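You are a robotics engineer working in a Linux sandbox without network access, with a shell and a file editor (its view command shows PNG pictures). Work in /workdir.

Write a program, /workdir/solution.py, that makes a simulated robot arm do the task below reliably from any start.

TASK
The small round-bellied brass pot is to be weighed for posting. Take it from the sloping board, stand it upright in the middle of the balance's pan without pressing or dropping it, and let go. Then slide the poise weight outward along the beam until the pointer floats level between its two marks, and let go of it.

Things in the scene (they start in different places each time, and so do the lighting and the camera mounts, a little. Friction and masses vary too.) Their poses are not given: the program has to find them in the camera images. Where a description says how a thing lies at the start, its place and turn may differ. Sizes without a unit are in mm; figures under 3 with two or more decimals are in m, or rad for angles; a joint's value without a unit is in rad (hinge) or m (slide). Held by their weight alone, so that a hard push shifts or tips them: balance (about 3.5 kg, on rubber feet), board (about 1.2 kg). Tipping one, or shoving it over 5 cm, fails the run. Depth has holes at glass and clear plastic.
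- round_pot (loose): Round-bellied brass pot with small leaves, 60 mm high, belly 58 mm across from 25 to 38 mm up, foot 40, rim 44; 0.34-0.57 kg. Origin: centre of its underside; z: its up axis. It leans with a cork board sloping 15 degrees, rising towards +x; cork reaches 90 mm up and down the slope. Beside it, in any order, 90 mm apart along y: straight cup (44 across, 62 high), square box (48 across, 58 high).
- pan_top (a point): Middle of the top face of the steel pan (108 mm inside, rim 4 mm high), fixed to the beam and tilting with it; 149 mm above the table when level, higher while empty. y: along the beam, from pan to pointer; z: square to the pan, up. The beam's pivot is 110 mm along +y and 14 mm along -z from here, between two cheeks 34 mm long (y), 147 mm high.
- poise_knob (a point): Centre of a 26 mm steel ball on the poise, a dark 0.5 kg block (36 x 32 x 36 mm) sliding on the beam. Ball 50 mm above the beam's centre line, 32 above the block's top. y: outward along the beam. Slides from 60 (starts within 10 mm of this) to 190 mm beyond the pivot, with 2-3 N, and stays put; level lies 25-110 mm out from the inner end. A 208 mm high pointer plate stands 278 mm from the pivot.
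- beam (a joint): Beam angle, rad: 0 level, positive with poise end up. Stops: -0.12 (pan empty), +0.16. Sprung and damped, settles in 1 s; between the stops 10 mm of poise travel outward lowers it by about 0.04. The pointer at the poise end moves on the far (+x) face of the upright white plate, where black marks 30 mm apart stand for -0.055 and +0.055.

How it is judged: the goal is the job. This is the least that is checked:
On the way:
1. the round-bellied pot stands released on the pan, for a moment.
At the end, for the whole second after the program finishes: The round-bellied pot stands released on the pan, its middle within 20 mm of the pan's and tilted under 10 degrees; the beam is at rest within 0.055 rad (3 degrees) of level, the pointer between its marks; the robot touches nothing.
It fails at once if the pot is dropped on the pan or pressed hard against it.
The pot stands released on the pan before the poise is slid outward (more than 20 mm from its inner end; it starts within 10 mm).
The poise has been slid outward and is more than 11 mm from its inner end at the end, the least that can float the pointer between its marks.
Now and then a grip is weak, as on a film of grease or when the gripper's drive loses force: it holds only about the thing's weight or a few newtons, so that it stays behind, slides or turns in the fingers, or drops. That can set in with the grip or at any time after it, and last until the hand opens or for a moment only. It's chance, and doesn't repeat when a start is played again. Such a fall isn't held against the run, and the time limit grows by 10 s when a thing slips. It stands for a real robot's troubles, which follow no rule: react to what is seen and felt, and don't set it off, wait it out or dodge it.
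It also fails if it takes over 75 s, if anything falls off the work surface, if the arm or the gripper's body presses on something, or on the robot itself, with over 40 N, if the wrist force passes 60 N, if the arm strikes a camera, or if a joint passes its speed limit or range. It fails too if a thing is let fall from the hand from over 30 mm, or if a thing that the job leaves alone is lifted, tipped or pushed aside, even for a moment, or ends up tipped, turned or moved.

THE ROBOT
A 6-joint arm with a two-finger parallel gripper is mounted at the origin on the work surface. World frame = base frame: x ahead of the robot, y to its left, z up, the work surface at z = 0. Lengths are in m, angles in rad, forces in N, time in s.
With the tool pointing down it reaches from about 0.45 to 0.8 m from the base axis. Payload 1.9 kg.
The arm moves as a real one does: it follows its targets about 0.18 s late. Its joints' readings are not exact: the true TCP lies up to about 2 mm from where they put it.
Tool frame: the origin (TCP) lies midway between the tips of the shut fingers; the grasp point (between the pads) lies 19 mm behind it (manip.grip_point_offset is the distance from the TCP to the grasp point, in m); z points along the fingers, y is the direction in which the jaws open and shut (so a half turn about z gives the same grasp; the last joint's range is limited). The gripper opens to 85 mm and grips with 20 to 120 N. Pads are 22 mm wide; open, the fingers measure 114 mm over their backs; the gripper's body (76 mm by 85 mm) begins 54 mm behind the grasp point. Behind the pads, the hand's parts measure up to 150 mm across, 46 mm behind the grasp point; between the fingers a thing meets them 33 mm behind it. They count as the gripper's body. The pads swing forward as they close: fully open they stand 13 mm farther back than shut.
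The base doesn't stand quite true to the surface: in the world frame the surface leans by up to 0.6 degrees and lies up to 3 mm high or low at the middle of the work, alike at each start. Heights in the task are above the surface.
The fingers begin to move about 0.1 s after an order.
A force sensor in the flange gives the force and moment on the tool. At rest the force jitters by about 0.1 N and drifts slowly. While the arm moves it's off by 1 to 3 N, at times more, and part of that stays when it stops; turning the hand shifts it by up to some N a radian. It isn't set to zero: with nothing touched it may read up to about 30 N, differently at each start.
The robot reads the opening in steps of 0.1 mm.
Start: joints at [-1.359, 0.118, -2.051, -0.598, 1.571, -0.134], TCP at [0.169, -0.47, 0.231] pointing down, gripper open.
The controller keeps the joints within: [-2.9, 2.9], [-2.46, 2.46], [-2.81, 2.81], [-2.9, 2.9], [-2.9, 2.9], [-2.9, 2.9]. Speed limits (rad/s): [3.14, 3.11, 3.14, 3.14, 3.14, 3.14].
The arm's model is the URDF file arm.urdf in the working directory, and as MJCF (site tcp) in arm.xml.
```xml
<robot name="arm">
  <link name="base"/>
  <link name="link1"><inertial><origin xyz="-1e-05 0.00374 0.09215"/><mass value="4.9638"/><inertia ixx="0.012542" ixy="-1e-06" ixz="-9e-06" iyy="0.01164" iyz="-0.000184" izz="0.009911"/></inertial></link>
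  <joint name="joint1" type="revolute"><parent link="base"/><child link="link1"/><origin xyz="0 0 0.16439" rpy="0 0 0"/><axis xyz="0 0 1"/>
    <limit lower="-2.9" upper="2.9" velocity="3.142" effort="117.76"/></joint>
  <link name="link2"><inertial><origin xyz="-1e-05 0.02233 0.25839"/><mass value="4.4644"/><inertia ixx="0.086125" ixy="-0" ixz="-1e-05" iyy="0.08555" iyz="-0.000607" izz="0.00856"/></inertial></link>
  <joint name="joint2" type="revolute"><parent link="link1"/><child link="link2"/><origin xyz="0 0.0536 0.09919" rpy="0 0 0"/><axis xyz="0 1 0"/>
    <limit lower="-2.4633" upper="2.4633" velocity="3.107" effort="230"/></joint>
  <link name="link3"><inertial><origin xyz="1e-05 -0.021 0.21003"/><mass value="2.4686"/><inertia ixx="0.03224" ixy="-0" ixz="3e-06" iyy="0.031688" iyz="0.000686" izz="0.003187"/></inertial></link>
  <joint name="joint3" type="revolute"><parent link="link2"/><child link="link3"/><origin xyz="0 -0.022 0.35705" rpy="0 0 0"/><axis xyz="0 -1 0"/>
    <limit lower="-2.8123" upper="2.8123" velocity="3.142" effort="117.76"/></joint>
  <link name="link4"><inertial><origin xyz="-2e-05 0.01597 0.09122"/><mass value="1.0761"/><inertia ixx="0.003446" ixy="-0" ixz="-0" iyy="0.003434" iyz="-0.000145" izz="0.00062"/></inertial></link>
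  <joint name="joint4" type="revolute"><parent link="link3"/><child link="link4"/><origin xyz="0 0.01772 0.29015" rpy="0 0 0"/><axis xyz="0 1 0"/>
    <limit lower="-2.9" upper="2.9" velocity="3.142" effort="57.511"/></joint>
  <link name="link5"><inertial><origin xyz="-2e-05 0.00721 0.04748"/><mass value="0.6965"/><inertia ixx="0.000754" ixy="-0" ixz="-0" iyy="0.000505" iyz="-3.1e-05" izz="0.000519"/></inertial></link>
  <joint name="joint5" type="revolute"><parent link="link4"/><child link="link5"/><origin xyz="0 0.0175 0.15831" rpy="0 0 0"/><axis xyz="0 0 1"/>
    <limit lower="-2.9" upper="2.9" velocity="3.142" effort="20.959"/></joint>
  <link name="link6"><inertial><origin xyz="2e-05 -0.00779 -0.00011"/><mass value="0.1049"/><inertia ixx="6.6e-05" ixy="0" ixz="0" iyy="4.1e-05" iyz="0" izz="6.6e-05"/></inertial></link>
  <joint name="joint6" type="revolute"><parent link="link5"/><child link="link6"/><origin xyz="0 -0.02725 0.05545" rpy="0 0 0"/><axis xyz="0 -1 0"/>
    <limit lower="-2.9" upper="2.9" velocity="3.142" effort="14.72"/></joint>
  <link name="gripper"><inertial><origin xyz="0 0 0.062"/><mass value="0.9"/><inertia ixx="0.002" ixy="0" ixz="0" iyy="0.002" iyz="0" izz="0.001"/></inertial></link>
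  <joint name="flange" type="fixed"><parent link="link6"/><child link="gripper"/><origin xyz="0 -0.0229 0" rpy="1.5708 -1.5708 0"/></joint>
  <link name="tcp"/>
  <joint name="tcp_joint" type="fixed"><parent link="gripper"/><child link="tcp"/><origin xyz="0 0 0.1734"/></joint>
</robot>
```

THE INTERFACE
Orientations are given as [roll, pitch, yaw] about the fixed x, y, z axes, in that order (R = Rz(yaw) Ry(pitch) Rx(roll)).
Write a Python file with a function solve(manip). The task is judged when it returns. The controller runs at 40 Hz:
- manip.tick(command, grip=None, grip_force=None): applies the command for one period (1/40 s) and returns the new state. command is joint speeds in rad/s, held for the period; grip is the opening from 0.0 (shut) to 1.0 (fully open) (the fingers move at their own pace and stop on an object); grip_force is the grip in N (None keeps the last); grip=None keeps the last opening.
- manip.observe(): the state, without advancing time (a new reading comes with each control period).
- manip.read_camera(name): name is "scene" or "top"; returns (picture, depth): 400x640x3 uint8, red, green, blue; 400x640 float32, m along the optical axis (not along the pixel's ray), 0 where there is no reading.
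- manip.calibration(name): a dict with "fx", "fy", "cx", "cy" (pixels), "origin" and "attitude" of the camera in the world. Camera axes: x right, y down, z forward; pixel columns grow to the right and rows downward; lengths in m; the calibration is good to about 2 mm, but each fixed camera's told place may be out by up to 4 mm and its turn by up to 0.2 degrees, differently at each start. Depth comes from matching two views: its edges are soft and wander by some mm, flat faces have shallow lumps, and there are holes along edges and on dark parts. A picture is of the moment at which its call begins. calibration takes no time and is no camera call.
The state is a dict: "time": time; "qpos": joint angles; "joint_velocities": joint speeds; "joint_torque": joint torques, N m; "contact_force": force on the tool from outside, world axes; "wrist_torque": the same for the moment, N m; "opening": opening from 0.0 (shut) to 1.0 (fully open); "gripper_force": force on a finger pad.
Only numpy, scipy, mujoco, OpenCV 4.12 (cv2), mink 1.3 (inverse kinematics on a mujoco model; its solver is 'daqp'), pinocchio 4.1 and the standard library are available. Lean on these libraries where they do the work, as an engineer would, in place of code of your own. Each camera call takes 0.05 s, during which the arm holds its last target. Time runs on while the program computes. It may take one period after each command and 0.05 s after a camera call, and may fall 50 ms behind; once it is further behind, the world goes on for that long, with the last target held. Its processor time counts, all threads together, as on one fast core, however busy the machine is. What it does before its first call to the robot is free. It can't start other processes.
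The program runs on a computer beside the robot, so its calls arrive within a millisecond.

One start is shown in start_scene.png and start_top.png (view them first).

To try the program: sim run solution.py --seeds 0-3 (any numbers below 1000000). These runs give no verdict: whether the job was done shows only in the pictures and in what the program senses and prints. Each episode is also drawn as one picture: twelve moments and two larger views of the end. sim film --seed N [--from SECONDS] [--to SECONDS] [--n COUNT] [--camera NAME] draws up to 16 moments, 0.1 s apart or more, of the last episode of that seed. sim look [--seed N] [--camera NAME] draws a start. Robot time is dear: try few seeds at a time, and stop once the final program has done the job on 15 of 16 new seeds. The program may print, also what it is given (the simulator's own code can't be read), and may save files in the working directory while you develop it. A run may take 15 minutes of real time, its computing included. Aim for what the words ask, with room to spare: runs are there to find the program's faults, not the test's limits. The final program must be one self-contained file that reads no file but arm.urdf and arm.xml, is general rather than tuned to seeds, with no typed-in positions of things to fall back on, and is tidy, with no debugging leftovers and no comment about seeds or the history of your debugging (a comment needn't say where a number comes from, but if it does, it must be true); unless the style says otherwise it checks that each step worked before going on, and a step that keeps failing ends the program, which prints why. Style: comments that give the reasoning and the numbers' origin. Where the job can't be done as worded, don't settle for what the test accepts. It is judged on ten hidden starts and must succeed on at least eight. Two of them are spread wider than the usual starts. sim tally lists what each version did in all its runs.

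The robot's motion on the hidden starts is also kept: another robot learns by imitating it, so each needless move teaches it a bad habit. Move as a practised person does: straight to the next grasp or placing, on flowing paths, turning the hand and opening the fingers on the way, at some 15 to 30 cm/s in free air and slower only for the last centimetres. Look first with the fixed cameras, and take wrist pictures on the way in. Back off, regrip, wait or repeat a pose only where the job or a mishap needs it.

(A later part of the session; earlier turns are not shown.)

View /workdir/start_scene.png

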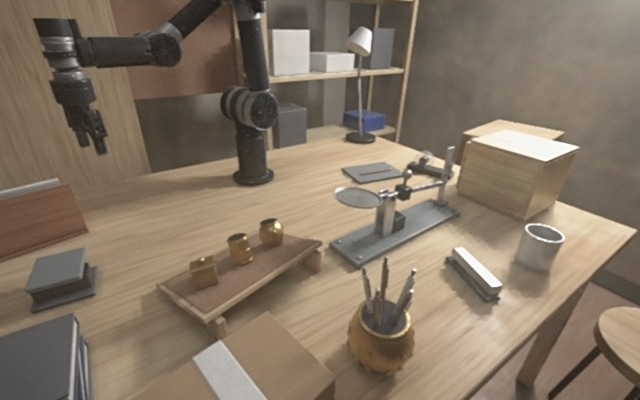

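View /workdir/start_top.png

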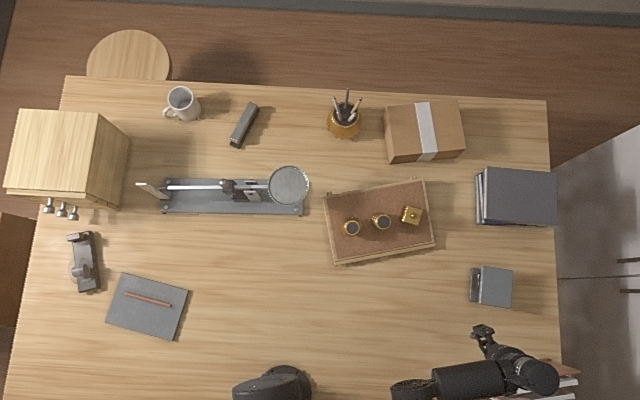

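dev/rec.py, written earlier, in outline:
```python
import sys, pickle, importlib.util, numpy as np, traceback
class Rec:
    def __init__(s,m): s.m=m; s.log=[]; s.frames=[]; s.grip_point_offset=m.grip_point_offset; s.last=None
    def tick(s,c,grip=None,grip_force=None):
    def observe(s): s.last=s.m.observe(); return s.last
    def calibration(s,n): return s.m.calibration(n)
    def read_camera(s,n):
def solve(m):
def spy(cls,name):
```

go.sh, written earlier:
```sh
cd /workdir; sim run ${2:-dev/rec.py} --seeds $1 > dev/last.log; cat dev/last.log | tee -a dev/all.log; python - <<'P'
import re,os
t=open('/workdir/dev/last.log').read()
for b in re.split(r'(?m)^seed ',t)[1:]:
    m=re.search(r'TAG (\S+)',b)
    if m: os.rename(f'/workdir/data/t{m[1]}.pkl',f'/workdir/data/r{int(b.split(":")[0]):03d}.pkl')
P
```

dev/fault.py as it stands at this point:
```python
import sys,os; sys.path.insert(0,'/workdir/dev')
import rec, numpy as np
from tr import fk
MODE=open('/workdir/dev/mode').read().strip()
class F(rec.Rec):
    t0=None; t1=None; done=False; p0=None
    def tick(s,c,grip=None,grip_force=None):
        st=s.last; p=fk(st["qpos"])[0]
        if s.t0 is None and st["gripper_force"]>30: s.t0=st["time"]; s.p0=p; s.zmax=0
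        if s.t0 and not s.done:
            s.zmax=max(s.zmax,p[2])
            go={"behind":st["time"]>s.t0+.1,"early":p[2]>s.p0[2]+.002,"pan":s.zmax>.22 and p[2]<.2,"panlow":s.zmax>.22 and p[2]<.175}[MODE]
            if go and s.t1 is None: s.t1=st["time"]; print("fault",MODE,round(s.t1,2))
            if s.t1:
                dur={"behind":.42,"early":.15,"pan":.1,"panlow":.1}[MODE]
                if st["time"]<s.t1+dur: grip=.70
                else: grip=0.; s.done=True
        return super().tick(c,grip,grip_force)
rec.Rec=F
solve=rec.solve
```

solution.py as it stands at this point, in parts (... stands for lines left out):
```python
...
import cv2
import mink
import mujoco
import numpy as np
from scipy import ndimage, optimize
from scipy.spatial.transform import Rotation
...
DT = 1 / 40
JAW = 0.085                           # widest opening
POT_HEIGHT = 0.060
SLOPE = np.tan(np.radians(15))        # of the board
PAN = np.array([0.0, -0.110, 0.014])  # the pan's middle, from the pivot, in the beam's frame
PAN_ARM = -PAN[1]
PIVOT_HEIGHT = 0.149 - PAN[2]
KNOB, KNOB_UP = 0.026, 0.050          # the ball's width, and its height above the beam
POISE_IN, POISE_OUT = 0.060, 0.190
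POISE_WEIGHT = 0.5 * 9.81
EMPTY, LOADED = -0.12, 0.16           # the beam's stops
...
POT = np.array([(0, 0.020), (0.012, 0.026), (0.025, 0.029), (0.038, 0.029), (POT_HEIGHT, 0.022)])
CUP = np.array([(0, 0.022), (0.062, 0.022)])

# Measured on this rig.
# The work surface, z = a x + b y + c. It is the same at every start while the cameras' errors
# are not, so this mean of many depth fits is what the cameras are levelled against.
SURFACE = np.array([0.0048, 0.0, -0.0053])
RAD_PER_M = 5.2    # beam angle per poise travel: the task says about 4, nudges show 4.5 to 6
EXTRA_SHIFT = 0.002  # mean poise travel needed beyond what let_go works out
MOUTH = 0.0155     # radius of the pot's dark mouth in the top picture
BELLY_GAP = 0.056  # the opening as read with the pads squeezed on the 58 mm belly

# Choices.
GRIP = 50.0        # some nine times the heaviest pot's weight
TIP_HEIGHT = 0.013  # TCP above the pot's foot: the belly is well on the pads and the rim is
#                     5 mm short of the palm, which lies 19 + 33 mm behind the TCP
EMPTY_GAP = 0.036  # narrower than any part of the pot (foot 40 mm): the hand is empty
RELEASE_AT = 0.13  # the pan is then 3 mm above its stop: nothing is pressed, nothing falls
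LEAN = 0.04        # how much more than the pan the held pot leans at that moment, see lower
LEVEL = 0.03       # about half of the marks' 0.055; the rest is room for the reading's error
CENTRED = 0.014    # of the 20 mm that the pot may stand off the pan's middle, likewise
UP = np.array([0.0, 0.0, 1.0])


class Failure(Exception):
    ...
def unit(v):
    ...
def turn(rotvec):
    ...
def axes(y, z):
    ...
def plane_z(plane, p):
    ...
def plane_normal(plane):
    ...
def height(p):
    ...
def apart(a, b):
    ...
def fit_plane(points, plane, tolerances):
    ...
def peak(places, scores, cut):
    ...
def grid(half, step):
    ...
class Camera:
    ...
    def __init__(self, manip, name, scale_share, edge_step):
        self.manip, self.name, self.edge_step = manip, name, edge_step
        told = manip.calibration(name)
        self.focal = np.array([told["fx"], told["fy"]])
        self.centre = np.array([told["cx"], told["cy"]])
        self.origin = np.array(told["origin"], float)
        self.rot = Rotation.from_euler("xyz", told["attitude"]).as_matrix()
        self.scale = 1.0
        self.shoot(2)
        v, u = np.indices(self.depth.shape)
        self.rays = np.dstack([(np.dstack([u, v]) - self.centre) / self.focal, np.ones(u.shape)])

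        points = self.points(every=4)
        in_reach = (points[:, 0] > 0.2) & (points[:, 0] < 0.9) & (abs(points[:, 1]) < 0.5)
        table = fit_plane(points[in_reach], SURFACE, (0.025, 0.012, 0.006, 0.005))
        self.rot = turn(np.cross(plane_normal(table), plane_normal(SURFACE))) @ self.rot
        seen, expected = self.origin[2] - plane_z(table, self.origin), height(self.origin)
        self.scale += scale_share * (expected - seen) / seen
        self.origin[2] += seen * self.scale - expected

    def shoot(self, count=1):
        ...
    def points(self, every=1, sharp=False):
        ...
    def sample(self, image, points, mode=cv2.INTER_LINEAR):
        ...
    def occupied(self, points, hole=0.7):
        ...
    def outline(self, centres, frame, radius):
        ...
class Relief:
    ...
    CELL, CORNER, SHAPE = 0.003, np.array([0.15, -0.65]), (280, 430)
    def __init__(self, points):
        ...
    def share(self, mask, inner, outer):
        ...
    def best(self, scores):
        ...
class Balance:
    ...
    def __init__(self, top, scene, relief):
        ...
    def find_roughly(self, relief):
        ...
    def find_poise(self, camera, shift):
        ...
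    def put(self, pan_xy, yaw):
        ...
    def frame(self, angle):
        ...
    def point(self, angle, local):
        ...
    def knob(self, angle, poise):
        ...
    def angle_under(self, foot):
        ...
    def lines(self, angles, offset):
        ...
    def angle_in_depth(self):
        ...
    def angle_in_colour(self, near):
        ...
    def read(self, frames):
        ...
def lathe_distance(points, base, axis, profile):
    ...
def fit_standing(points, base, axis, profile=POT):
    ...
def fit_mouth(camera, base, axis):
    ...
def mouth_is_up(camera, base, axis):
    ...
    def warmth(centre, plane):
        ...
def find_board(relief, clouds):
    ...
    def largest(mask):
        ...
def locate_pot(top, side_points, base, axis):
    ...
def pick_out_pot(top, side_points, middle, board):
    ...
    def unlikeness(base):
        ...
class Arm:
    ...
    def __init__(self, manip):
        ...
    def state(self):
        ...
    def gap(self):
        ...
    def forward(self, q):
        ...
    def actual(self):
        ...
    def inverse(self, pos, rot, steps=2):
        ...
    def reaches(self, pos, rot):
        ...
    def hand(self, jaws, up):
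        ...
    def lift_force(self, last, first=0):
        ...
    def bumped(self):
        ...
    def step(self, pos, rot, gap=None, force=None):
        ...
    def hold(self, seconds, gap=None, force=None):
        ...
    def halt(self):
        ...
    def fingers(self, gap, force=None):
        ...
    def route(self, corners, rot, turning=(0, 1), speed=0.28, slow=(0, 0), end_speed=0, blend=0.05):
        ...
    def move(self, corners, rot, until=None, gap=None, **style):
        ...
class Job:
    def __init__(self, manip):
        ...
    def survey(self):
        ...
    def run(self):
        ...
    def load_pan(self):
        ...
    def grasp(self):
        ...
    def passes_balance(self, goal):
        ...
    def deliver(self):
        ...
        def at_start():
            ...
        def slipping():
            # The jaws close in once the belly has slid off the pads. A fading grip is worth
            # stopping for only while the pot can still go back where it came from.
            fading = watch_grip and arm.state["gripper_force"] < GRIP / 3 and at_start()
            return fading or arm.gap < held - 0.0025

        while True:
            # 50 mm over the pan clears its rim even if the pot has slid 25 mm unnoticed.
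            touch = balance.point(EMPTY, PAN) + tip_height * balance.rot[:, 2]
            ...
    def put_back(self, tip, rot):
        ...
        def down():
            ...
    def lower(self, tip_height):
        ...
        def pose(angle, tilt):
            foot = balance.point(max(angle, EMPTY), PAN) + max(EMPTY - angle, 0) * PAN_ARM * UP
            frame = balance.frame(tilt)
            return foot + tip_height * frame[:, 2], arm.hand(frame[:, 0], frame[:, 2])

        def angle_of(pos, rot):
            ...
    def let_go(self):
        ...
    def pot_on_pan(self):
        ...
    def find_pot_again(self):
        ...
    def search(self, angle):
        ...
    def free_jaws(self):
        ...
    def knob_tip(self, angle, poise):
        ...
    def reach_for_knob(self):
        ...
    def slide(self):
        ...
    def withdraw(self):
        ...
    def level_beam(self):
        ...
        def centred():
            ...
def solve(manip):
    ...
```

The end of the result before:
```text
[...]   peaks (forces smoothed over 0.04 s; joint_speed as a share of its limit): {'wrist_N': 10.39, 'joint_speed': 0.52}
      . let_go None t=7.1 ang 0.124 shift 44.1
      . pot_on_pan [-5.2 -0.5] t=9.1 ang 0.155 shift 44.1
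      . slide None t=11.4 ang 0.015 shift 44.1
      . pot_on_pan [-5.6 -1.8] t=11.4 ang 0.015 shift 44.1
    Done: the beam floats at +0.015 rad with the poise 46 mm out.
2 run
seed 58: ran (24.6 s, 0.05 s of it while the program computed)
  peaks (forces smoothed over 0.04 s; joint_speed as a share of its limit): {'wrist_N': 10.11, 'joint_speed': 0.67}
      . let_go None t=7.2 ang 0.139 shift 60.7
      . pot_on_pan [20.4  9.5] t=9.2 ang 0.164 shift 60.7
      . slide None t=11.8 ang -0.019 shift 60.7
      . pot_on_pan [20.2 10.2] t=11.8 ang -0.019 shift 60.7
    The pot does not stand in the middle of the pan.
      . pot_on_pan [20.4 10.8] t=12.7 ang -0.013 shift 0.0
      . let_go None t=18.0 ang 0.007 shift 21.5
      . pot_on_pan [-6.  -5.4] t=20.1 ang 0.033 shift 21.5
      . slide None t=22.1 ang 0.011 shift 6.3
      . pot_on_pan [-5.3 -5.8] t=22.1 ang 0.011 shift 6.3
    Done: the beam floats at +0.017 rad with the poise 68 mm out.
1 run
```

```bash
cd /workdir; python - <<'E'
s=open('solution.py').read()
def rep(a,b):
    global s
    assert s.count(a)==1,a
    s=s.replace(a,b)
rep("EXTRA_SHIFT = 0.002","EXTRA_SHIFT = 0.003")
rep('''RELEASE_AT = 0.13''','''AIM = PAN + [0, 0.002, 0]  # a pot only ever glides outward, so it is set down a shade inward
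RELEASE_AT = 0.13''')
rep("touch = balance.point(EMPTY, PAN)","touch = balance.point(EMPTY, AIM)")
rep("foot = balance.point(max(angle, EMPTY), PAN)","foot = balance.point(max(angle, EMPTY), AIM)")
open('solution.py','w').write(s)
E
cat > dev/rim.py <<'E'
import sys; sys.path.insert(0,'/workdir/dev')
import rec
from rec import sol
f=sol.Job.lower
def g(s,t):
    sol.LEAN=.04 if s.balance.slid else -.05
    return f(s,t)
sol.Job.lower=g
solve=rec.solve
E
F='grep -v -e TAG -e printed'; bash dev/go.sh 37 dev/rim.py | $F; for p in "51 behind" "53 early" "55 pan"; do set -- $p; echo $2 > dev/mode; bash dev/go.sh $1 dev/fault.py | $F; done; sed -n '/^class Job/,$p' solution.py
```

```text
seed 37: stopped at 33.97 s: the program stopped with an error, or used up its computing time (33.97 s, 0.09 s of it while the program computed)
  peaks (forces smoothed over 0.04 s; joint_speed as a share of its limit): {'wrist_N': 11.44, 'joint_speed': 0.47}
    Traceback (most recent call last):
      File "/workdir/dev/rec.py", line 20, in solve
        pickle.dump(dict(log=r.log,frames=r.frames,cal=cal),open(f"/workdir/data/t{tag}.pkl","wb"))
        ~~~~~~~~~~~^^^^^^^^^^^^^^^^^^^^^^^^^^^^^^^^^^^^^^^^^^^^^^^^^^^^^^^^^^^^^^^^^^^^^^^^^^^^^^^^
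    OSError: [Errno 27] File too large
      . let_go None t=7.3 ang 0.114 shift 35.4
      . pot_on_pan [  1.9 -31.9] t=9.3 ang 0.146 shift 35.4
      . slide None t=11.6 ang 0.146 shift 35.4
      . pot_on_pan [  2.1 -32.1] t=11.6 ang 0.146 shift 35.4
    The pot does not stand in the middle of the pan.
      . pot_on_pan [  1.9 -32.1] t=12.6 ang 0.145 shift 0.0
    The pot slips.
      . find_pot_again False t=20.0 ang 0.146 shift 0.0
      . let_go None t=26.7 ang 0.011 shift 38.2
      . pot_on_pan [ 0.6 -0.5] t=28.7 ang 0.099 shift 38.2
      . slide None t=30.8 ang 0.035 shift 19.1
      . pot_on_pan [-0.  -1.1] t=30.8 ang 0.035 shift 19.1
    The beam stands at +0.035 rad; nudging the poise by +7 mm.
      . slide None t=32.8 ang -0.008 shift 6.8
      . pot_on_pan [-0.2 -1.1] t=32.8 ang -0.008 shift 6.8
    Done: the beam floats at -0.007 rad with the poise 66 mm out.
seed 37 drawn, picture: /workdir/pics/film_77_37.png
1 run
seed 51: ran (17.24 s, 0.07 s of it while the program computed)
  peaks (forces smoothed over 0.04 s; joint_speed as a share of its limit): {'wrist_N': 21.86, 'joint_speed': 0.6}
    fault behind 3.09
    The pot slips.
      . find_pot_again False t=5.1 ang -0.120 shift 0.0
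      . let_go None t=10.4 ang 0.126 shift 41.5
      . pot_on_pan [-5.5  1.7] t=12.4 ang 0.156 shift 41.5
      . slide None t=14.7 ang -0.005 shift 41.5
      . pot_on_pan [-6.1  1.3] t=14.7 ang -0.005 shift 41.5
    Done: the beam floats at -0.005 rad with the poise 43 mm out.
seed 51 drawn, picture: /workdir/pics/film_78_51.png
1 run
seed 53: ran (21.22 s, 0.07 s of it while the program computed)
  peaks (forces smoothed over 0.04 s; joint_speed as a share of its limit): {'wrist_N': 18.87, 'joint_speed': 0.64}
    fault early 3.08
    The pot slips.
      . find_pot_again False t=7.0 ang -0.120 shift 0.0
      . let_go None t=14.2 ang 0.122 shift 60.2
      . pot_on_pan [-5.8 -1.8] t=16.2 ang 0.159 shift 60.2
      . slide None t=18.7 ang 0.021 shift 60.2
      . pot_on_pan [-4.8 -1. ] t=18.7 ang 0.021 shift 60.2
    Done: the beam floats at +0.021 rad with the poise 62 mm out.
seed 53 drawn, picture: /workdir/pics/film_79_53.png
1 run
seed 55: ran (15.35 s)
  peaks (forces smoothed over 0.04 s; joint_speed as a share of its limit): {'wrist_N': 9.2, 'joint_speed': 0.47}
    fault pan 5.42
      . let_go None t=6.7 ang 0.142 shift 9.7
      . pot_on_pan [ 0.9 12.1] t=8.6 ang 0.146 shift 9.7
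      . slide None t=10.7 ang 0.090 shift 9.7
      . pot_on_pan [ 0.8 12.4] t=10.7 ang 0.090 shift 9.7
    The beam stands at +0.090 rad; nudging the poise by +17 mm.
      . slide None t=12.8 ang 0.011 shift 17.4
      . pot_on_pan [ 0.6 12. ] t=12.8 ang 0.011 shift 17.4
    Done: the beam floats at +0.011 rad with the poise 32 mm out.
seed 55 drawn, picture: /workdir/pics/film_80_55.png
1 run
class Job:
    def __init__(self, manip):
        self.arm = Arm(manip)
        self.home = self.arm.pos, self.arm.rot  # from here the arm hides nothing
        self.angle = EMPTY  # the beam's last reading
        self.shift = 0.0    # how much farther out the poise is thought to belong
        # The farther camera's height error is mostly depth scale, the nearer one's mostly mount.
        self.top = Camera(manip, "top", scale_share=0.8, edge_step=0.03)
        self.scene = Camera(manip, "scene", scale_share=0.35, edge_step=0.015)
        for tries_left in (2, 1, 0):
            try:
                self.survey()
                break
            except Failure:
                if not tries_left:
                    raise
                self.top.shoot(3)
                self.scene.shoot(3)

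    def survey(self):
        self.relief = Relief(self.top.points())
        self.balance = Balance(self.top, self.scene, self.relief)
        side_points = self.scene.points(sharp=True)
        self.cork, self.board = find_board(self.relief, (self.top.points(sharp=True), side_points))
        self.base = pick_out_pot(self.top, side_points, self.cork, self.board)
        self.axis = self.board[:, 2]
        # Up and down the slope the fingers have no neighbours, and at the pan the same grip
        # lies across the beam, clear of the cheeks.
        self.jaws = self.board[:, 0]

    def run(self):
        self.load_pan()
        for _ in range(3):
            if self.level_beam():
                print(f"Done: the beam floats at {self.angle:+.3f} rad with the poise "
                      f"{(self.balance.poise - POISE_IN) * 1000:.0f} mm out.")
                return
            print("The pot does not stand in the middle of the pan.")
            base = self.pot_on_pan()
            if base is not None:
                self.base, self.axis = base, self.balance.frame(self.angle)[:, 2]
                self.jaws = self.balance.rot[:, 0]
                self.load_pan()
            elif not self.find_pot_again():
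                self.load_pan()
        raise Failure("the pot does not stay in the middle of the pan")

    # -- the pot

    def load_pan(self):
        for _ in range(4):
            if (self.grasp() and self.deliver()) or self.find_pot_again():
                return
        raise Failure("four grasps did not get the pot onto the pan")

    def grasp(self):
        """Come in along the pot's axis and grip its belly; True if the grip is sound."""
        arm = self.arm
        tip, rot = self.base + TIP_HEIGHT * self.axis, arm.hand(self.jaws, self.axis)
        if not arm.reaches(tip, rot):
            raise Failure("the pot is out of the arm's reach")
        # The corner is rounded from 70 mm off, which leaves the way straight from the rims down.
        corners = [tip + 0.13 * self.axis, tip]
        if apart(arm.pos, corners[0]) < 0.04:
            corners = [tip + 0.06 * self.axis, tip]
        elif self.passes_balance(corners[0]):
            corners.insert(0, np.r_[corners[0][:2], max(arm.pos[2], corners[0][2] + 0.02)])
        if not arm.move(corners, rot, arm.bumped, JAW, turning=(0, 0.7), slow=(0.03, 0.09), blend=0.07):
            print("The hand met something on the way to the pot.")
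            return False
        arm.fingers(0, GRIP)
        if abs(arm.gap - BELLY_GAP) > 0.004 or arm.state["gripper_force"] < GRIP / 3:
            print(f"Poor grip: {arm.gap * 1000:.0f} mm, {arm.state['gripper_force']:.0f} N.")
            arm.fingers(JAW)
            return False
        return True

    def passes_balance(self, goal):
        """Whether the open hand, on a straight way to goal, could brush the balance."""
        way = np.linspace(self.arm.pos, goal, 20)[:, None]
        beam = self.balance.point(0, np.outer(np.linspace(-0.11, 0.28, 14), [0, 1, 0]))
        return ((apart(way, beam) < 0.13) & (way[..., 2] < 0.23)).any()

    def deliver(self):
        """Carry the held pot to the pan and leave it there; False if it slipped on the way."""
        arm, balance = self.arm, self.balance
        start, start_rot, held, watch_grip = arm.pos, arm.rot, arm.gap, True
        tip_height = (arm.actual()[0] - self.base) @ self.axis
        upright = arm.hand(balance.rot[:, 0], balance.rot[:, 2])
        corners = [start + 0.06 * self.axis]  # straight out from between the neighbours

        def at_start():
            return apart(arm.actual()[0], start) < 0.04

        def slipping():
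            # The jaws close in once the belly has slid off the pads. A fading grip is worth
            # stopping for only while the pot can still go back where it came from.
            fading = watch_grip and arm.state["gripper_force"] < GRIP / 3 and at_start()
            return fading or arm.gap < held - 0.0025

        while True:
            # 50 mm over the pan clears its rim even if the pot has slid 25 mm unnoticed.
            touch = balance.point(EMPTY, AIM) + tip_height * balance.rot[:, 2]
            over = touch + 0.05 * UP
            last = corners[-1] if corners else arm.pos
            if last[2] < over[2] - 0.01:
                corners.append(np.r_[(0.8 * last + 0.2 * over)[:2], over[2] + 0.005])
            if arm.move(corners + [over, touch + 0.007 * UP], upright, slipping,
                        turning=(0.1, 0.8), slow=(0.018, 0.06), end_speed=0.035):
                break
            print("The pot slips.")
            arm.hold(0.25)
            if arm.gap < EMPTY_GAP:
                return False
            if arm.gap < held - 0.0025:
                # Held by the shoulder: the opening tells how far down the pot now hangs.
                width = arm.gap + 2 * POT[3, 1] - BELLY_GAP
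                tip_height = np.interp(width / 2, POT[:2:-1, 1], POT[:2:-1, 0])
            if at_start() and apart(start, touch) > 0.06:
                self.put_back(self.base + tip_height * self.axis, start_rot)
                return False
            if apart(arm.pos, touch) < 0.015:
                break
            held, corners, watch_grip = arm.gap, [], False
        if not self.lower(tip_height):
            return False
        self.let_go()
        return True

    def put_back(self, tip, rot):
        """Lower a slipping pot to where it stood, feeling for the ground.

        It may hang up to 25 mm lower than thought, and the lagging arm presses with about
        1 N for each mm/s at which it meets something, so the last stretch is slow.
        """
        arm = self.arm
        rise = (arm.pos - tip) @ self.axis

        def down():
            return arm.gap < EMPTY_GAP or arm.lift_force(1) - arm.lift_force(14, 8) > 5

        if rise > 0.004:
            arm.move([tip + min(rise, 0.06) * self.axis, tip], rot, down, speed=0.12, slow=(0.035, 0.02))
            arm.hold(0.15)

    def lower(self, tip_height):
        """Take the pot down with the yielding pan; True once that is nearly where it will rest.

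        The pan gives way to a few newtons, which the moving force sensor cannot tell from its
        own error, so a picture of the beam every 15 mm says where the pot's foot really is.

        The steel can be so slick that the pot barely holds at the stop's tilt, and any downhill
        kick sends it to the rim. So the pot is brought to about the lean it will end with: it
        bears on the outer edge of its foot, and when it is let go the pan turns flat under it.
        """
        arm, balance = self.arm, self.balance
        goal = np.clip(self.shift * RAD_PER_M, -0.05, RELEASE_AT) if balance.slid else RELEASE_AT
        rate = 0.035 / PAN_ARM * DT  # 35 mm/s, as beam angle per period

        def pose(angle, tilt):
            foot = balance.point(max(angle, EMPTY), AIM) + max(EMPTY - angle, 0) * PAN_ARM * UP
            frame = balance.frame(tilt)
            return foot + tip_height * frame[:, 2], arm.hand(frame[:, 0], frame[:, 2])

        def angle_of(pos, rot):
            return balance.angle_under(pos + tip_height * rot[:, 2])

        angle, tilt, ahead = angle_of(arm.pos, arm.rot), 0.0, 0.0  # ahead: seen minus planned angle
        aside = arm.pos - pose(angle, tilt)[0]
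        hanging, gap, next_look = arm.lift_force(6), arm.gap, angle + 0.10
        while angle < LOADED + 0.06:  # any lower and the fingertips would near the pan
            arriving = angle + ahead >= goal
            if arriving:
                arm.hold(0.25)
            else:
                angle += rate
                lean = np.interp(angle + ahead, [goal - 0.22, goal - 0.01], [0, goal + LEAN])
                tilt += np.clip(lean - tilt, -1.3 * rate, 1.3 * rate)
                aside = 0.85 * aside
                pos, rot = pose(angle, tilt)
                arm.step(pos + aside, rot)
            if arm.gap < EMPTY_GAP:
                print("The pot slips.")
                arm.halt()
                return False
            if arm.lift_force(2) - hanging > 9:  # only the stop pushes back as hard as this
                arm.halt()
                arm.hold(0.25)
                self.angle = balance.read(2)
                if self.angle < EMPTY + 0.03:
                    raise Failure("the pot has come down on something other than the pan")
                return True
            if arriving or angle >= next_look or arm.gap < gap - 0.002:
                planned = angle_of(*arm.actual())
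                self.angle = balance.read(2 if arriving else 1)
                if arriving and self.angle > goal - 0.025:
                    return True
                if arriving or self.angle > EMPTY + 0.03:
                    ahead = self.angle - (angle if arriving else planned)
                gap, next_look = arm.gap, angle + 0.14
        raise Failure("the pan does not sink under the pot")

    def let_go(self):
        """Open, and work out the poise shift from the load that leaves the standing wrist.

        That load is the part of the pot's weight that the beam is not carrying at its present
        angle. The poise must make up for it, and for the angle as well. The sensor's noise
        leaves the result uncertain by about 4 mm.
        """
        arm = self.arm
        arm.hold(0.1)
        arm.hold(0.1, 0.078)  # the fingers have not moved yet
        before = arm.lift_force(9)
        arm.hold(0.35)
        if arm.gap < 0.064:
            arm.fingers(JAW, GRIP)
            if arm.gap < 0.064:
                raise Failure("the hand does not open")
        load = np.clip(arm.lift_force(10) - before, -1, 4)
        self.shift = load * PAN_ARM / POISE_WEIGHT + self.angle / RAD_PER_M + EXTRA_SHIFT

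    def pot_on_pan(self):
        """The pot's foot if it stands upright anywhere on the pan, as of the last beam reading.

        The side view is never hidden by the arm but can be some millimetres out; unless it
        clearly shows the pot in the middle, the view from above is asked as well.
        """
        balance = self.balance
        middle, axis = balance.point(self.angle, PAN), balance.frame(self.angle)[:, 2]
        points, base = self.scene.points(sharp=True), middle + balance.scene_shift
        for _ in range(2):  # the first fit sees only part of a pot that stands at the rim
            base, misfit = fit_standing(points, base, axis)
        upright = misfit < 0.0025 and mouth_is_up(self.scene, base, axis)
        by_scene = base - balance.scene_shift
        if upright and apart(by_scene, middle) < CENTRED - 0.003:
            return by_scene
        self.top.shoot()
        base, radius = fit_mouth(self.top, by_scene + balance.top_shift, axis)
        if abs(radius - MOUTH) < 0.002 and mouth_is_up(self.top, base, axis):
            return base - balance.top_shift
        return by_scene if upright else None

    # -- after a mishap

    def find_pot_again(self):
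        """Look for the pot with an open hand, and note where and how to grasp it.

        Returns True if there is no need, because it turns out to stand well on the pan.
        """
        arm, balance = self.arm, self.balance
        arm.fingers(JAW)
        # Most often it has stayed where it was, which a glance from just above settles.
        if apart(arm.pos, self.base) < 0.07 and apart(self.base, balance.point(0, PAN)) > 0.06:
            rise = max(0.11 - (arm.pos - self.base) @ self.axis, 0)
            arm.move([arm.pos + rise * self.axis], arm.rot)
            arm.hold(0.2)
            self.scene.shoot(2)
            base, misfit = fit_standing(self.scene.points(sharp=True), self.base, self.axis)
            if misfit < 0.002 and apart(base, self.base) < 0.009 and mouth_is_up(self.scene, base, self.axis):
                self.base = (self.base + base) / 2
                return False

        clear = max(arm.pos[2] + 0.02, 0.26)  # above the pointer plate
        arm.move([np.r_[arm.pos[:2], clear], np.r_[self.home[0][:2] + [0.05, 0], clear]], self.home[1],
                 turning=(0.2, 1))
        arm.hold(0.2)
        self.angle = balance.read(2)
        self.top.shoot(2)
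        self.base, self.axis = self.search(self.angle)
        if np.linalg.norm(self.base - balance.point(self.angle, PAN)) < CENTRED:
            # A beam at its stop only says that level is far out: try the middle of its range.
            self.shift = self.angle / RAD_PER_M if balance.slid else 0.06
            return True
        self.jaws = self.free_jaws()
        return False

    def search(self, angle):
        """The foot and axis of the pot, standing on the pan, the board or the table."""
        relief, side_points = Relief(self.top.points()), self.scene.points(sharp=True)
        before = cv2.dilate(self.relief.h, np.ones((3, 3), np.uint8))
        # Whatever has risen since the start, short of the arm's height, or else its last place.
        risen = relief.share((relief.h > before + 0.015) & (before > -1) & (relief.h < 0.225), 0, 0.02)
        pan = self.balance.point(angle, PAN)
        on_pan = relief.share((relief.h > height(pan) + 0.04) & (apart(relief.xy, pan) < 0.06), 0, 0.02)
        spots = [relief.best(scores) for scores in (on_pan, risen) if scores.max() > 0.4]
        supports = [(pan, self.balance.frame(angle)[:, 2]), (self.cork, self.board[:, 2]),
                    (np.array([0, 0, SURFACE[2]]), plane_normal(SURFACE))]
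        for spot in spots + [(self.base + POT_HEIGHT * self.axis)[:2]]:
            summit = np.r_[spot, np.median(relief.h[apart(relief.xy, spot) < 0.012]) + plane_z(SURFACE, spot)]
            for origin, axis in supports:
                above = (summit - origin) @ axis
                if abs(above - POT_HEIGHT) < 0.012:
                    base, radius = fit_mouth(self.top, summit - above * axis, axis)
                    if abs(radius - MOUTH) < 0.002 and mouth_is_up(self.top, base, axis):
                        return locate_pot(self.top, side_points, base, axis), axis
        raise Failure("the pot has fallen over or is out of sight")

    def free_jaws(self):
        """The line for the jaws nearest to the last one that leaves the open hand clear."""
        points = np.vstack([self.top.points(sharp=True), self.scene.points(sharp=True)]) - self.base
        points = points[np.linalg.norm(points, axis=1) < 0.25]
        points = points[np.linalg.norm(np.cross(points, self.axis), axis=1) > 0.04]  # not the pot
        for degrees in (0, 20, -20, 40, -40, 60, -60, 90):
            frame = turn(np.radians(degrees) * self.axis) @ axes(self.jaws, self.axis)
            x, y, z = (points @ frame).T
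            # The hand's sizes as the task gives them, with 4 mm to spare.
            fingers = (abs(x) < 0.015) & (abs(y) < 0.061) & (z > 0.016)
            body = (abs(x) < 0.046) & (abs(y) < 0.079) & (z > 0.070)
            if (fingers | body).sum() < 8:
                return frame[:, 1]
        raise Failure("there is no room for the hand around the pot")

    # -- the poise

    def knob_tip(self, angle, poise):
        """The TCP that puts the ball on the pads and the fingertips 20 mm above the block."""
        return self.balance.knob(angle, poise) - 0.012 * self.balance.rot[:, 2]

    def reach_for_knob(self):
        """Rise off the pot and come down with a finger on either side of the knob, along the beam."""
        arm, balance = self.arm, self.balance
        tip = self.knob_tip(np.clip(self.shift * RAD_PER_M, EMPTY, LOADED), balance.poise)
        rot = axes(balance.rot[:, 1], -balance.rot[:, 2])
        # A quarter turn either way will do; take the one that leaves the last joint more room.
        rot = min((rot, rot * [-1, -1, 1]), key=lambda r: abs(arm.inverse(tip, r, 15)[5]))
        over = tip + 0.06 * UP
        out = arm.pos - max(over[2] + 0.005 - arm.pos[2], 0) * arm.rot[:, 2]
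        for pos, turned in arm.route([out, over, tip], rot, turning=(0.1, 0.85), slow=(0.02, 0.08), blend=0.04):
            arm.step(pos, turned, 0.055 if apart(pos, out) > 0.04 else None)
            if arm.bumped():
                arm.halt()
                raise Failure("the hand met something on the way to the poise")

    def slide(self):
        """Slide the poise by the shift, let go of it, and read the beam once it has settled.

        The fingers close to 3 mm more than the ball. A tight grip would pass every millimetre
        of error on to the balance, which some 8 N at this height would rock; held loosely it
        feels little more than the poise's 2 to 3 N.
        """
        arm, balance = self.arm, self.balance
        arm.fingers(KNOB + 0.003, 20)
        goal = np.clip(balance.poise + self.shift, POISE_IN + 0.015, POISE_OUT - 0.003)
        way, first = np.sign(goal - balance.poise), len(arm.states)
        lead = goal + way * 0.0015  # the ball rests against the pushing finger
        arm.move([self.knob_tip(0, lead)], arm.rot, speed=0.10, slow=(0.006, 0.04))
        arm.hold(0.2)
        felt = max(state["gripper_force"] for state in arm.states[first:]) > 0.3
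        if not felt and abs(goal - balance.poise) > 0.02:
            raise Failure("the poise knob is not between the fingers")
        balance.poise, balance.slid = lead - way * (arm.gap - KNOB) / 2, True
        arm.hold(1.0, max(arm.gap, 0.05))  # the beam settles in 1 s
        self.angle = balance.read(3)

    def withdraw(self):
        self.arm.move([self.arm.pos + 0.06 * UP], self.arm.rot)
        self.arm.hold(0.15)
        self.angle = self.balance.read(3)

    def level_beam(self):
        """Bring the beam level and leave the hand clear; False if the pot must be seen to first."""
        arm, balance = self.arm, self.balance

        def centred():
            base = self.pot_on_pan()
            return base is not None and apart(base, balance.point(self.angle, PAN)) < CENTRED

        self.reach_for_knob()
        self.angle = balance.read(1)
        # A pot that has only glided outward is best re-centred after the poise has been moved,
        # when the pan no longer tilts under it.
        if self.pot_on_pan() is None:
            self.withdraw()
            return False
        if abs(self.angle) < 0.10:  # the beam floats already, and is the better guide
            self.shift = self.angle / RAD_PER_M
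        for _ in range(6):
            if abs(self.angle) >= LEVEL or not balance.slid:
                self.slide()
            if not centred():
                self.shift = 0.0  # the weighing was done with the pot in the middle
                self.withdraw()
                return False
            if abs(self.angle) < LEVEL:
                self.withdraw()  # the reading that counts is the one with the hand away
                if abs(self.angle) < LEVEL + 0.008:
                    return True
                arm.move([self.knob_tip(self.angle, balance.poise)], arm.rot, slow=(0.02, 0.08))
            self.shift = self.angle / RAD_PER_M
            print(f"The beam stands at {self.angle:+.3f} rad; nudging the poise by {self.shift * 1000:+.0f} mm.")
        self.withdraw()
        raise Failure("six slides did not level the beam")


def solve(manip):
    try:
        Job(manip).run()
    except Failure as failure:
        print(f"Stopped: {failure}.")
```

```bash
cd /workdir; sim film --seed 37 --from 14.2 --to 16.5 --n 12 --camera scene
```

```text
picture: /workdir/pics/part_0_37.png
```

View /workdir/pics/part_0_37.png

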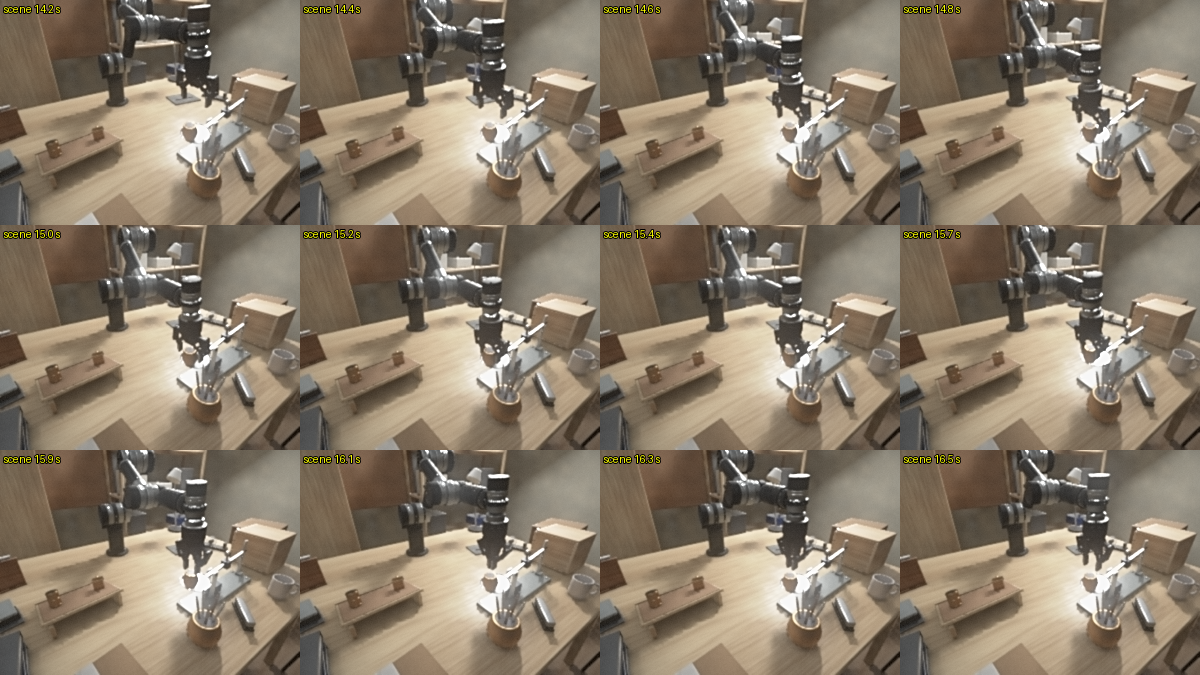

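```bash
cd /workdir; python - <<'E'
s=open('solution.py').read()
def rep(a,b):
    global s
    assert s.count(a)==1,a
    s=s.replace(a,b)
rep('''        goal = np.clip(self.shift * RAD_PER_M, -0.05, RELEASE_AT) if balance.slid else RELEASE_AT
''','''        goal = 0.0 if balance.slid else RELEASE_AT
''')
rep('''                self.shift = 0.0  # the weighing was done with the pot in the middle
''','')
rep('''        while angle < LOADED + 0.06:  # any lower and the fingertips would near the pan
''','''        while angle < goal + 0.09:  # 10 mm beyond the plan; by then the hand must be empty
''')
rep('''        raise Failure("the pan does not sink under the pot")
''','''        print("The pan does not sink as it would under the pot.")
        return False
''')
rep('''        if abs(self.angle) < 0.10:  # the beam floats already, and is the better guide
            self.shift = self.angle / RAD_PER_M
''','''        # A floating beam is a better guide than the weighing; one at its stop gives a least shift.
        seen = self.angle / RAD_PER_M
        self.shift = seen if self.angle < 0.10 else max(seen, self.shift)
''')
rep('''            # A beam at its stop only says that level is far out: try the middle of its range.
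            self.shift = self.angle / RAD_PER_M if balance.slid else 0.06
''','''            # Not weighed, so try the middle of the 25 to 110 mm in which level lies.
            self.shift = self.angle / RAD_PER_M if balance.slid else 0.06
''')
rep('''print(f"The beam stands at {self.angle:+.3f} rad; nudging the poise by {self.shift * 1000:+.0f} mm.")''','''print(f"The beam stands at {self.angle:+.3f} rad; nudging by {self.shift * 1000:+.0f} mm.")''')
rep('''        load = np.clip(arm.lift_force(10) - before, -1, 4)
''','''        load = np.clip(arm.lift_force(10) - before, -1, 4)  # all that a 0.34-0.57 kg pot can leave
''')
rep('''        self.shift = 0.0    # how''','''        self.shift = 0.0    # how''')
rep('''        self.manip, self.name, self.edge_step = manip''','''        self.manip, self.name, self.edge_step = manip''')
open('solution.py','w').write(s)
E
sim run solution.py --seeds 100-107 | grep -v printed
```

```text
seed 100: ran (14.02 s, 0.12 s of it while the program computed)
  peaks (forces smoothed over 0.04 s; joint_speed as a share of its limit): {'wrist_N': 8.4, 'joint_speed': 0.44}
    Done: the beam floats at +0.014 rad with the poise 61 mm out.
seed 101: ran (13.88 s, 0.16 s of it while the program computed)
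  peaks (forces smoothed over 0.04 s; joint_speed as a share of its limit): {'wrist_N': 11.32, 'joint_speed': 0.57}
    Done: the beam floats at -0.005 rad with the poise 59 mm out.
seed 102: ran (18.03 s, 0.06 s of it while the program computed)
  peaks (forces smoothed over 0.04 s; joint_speed as a share of its limit): {'wrist_N': 9.78, 'joint_speed': 0.44}
    The pot slips.
    Done: the beam floats at -0.011 rad with the poise 52 mm out.
seed 103: ran (13.98 s, 0.06 s of it while the program computed)
  peaks (forces smoothed over 0.04 s; joint_speed as a share of its limit): {'wrist_N': 9.93, 'joint_speed': 0.4}
    Done: the beam floats at +0.006 rad with the poise 54 mm out.
seed 104: ran (14.0 s)
  peaks (forces smoothed over 0.04 s; joint_speed as a share of its limit): {'wrist_N': 9.23, 'joint_speed': 0.44}
    Done: the beam floats at -0.018 rad with the poise 47 mm out.
seed 105: ran (13.69 s, 0.07 s of it while the program computed)
  peaks (forces smoothed over 0.04 s; joint_speed as a share of its limit): {'wrist_N': 9.49, 'joint_speed': 0.46}
    Done: the beam floats at -0.004 rad with the poise 53 mm out.
seed 106: ran (14.68 s, 0.16 s of it while the program computed)
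  peaks (forces smoothed over 0.04 s; joint_speed as a share of its limit): {'wrist_N': 10.85, 'joint_speed': 0.43}
    Done: the beam floats at +0.017 rad with the poise 85 mm out.
seed 107: ran (14.07 s, 0.12 s of it while the program computed)
  peaks (forces smoothed over 0.04 s; joint_speed as a share of its limit): {'wrist_N': 7.42, 'joint_speed': 0.42}
    Done: the beam floats at +0.004 rad with the poise 44 mm out.
seed 100 drawn, picture: /workdir/pics/film_88_100.png
seed 101 drawn, picture: /workdir/pics/film_88_101.png
seed 102 drawn, picture: /workdir/pics/film_88_102.png
seed 103 drawn, picture: /workdir/pics/film_88_103.png
seed 104 drawn, picture: /workdir/pics/film_88_104.png
seed 105 drawn, picture: /workdir/pics/film_88_105.png
seed 106 drawn, picture: /workdir/pics/film_88_106.png
seed 107 drawn, picture: /workdir/pics/film_88_107.png
8 run
```

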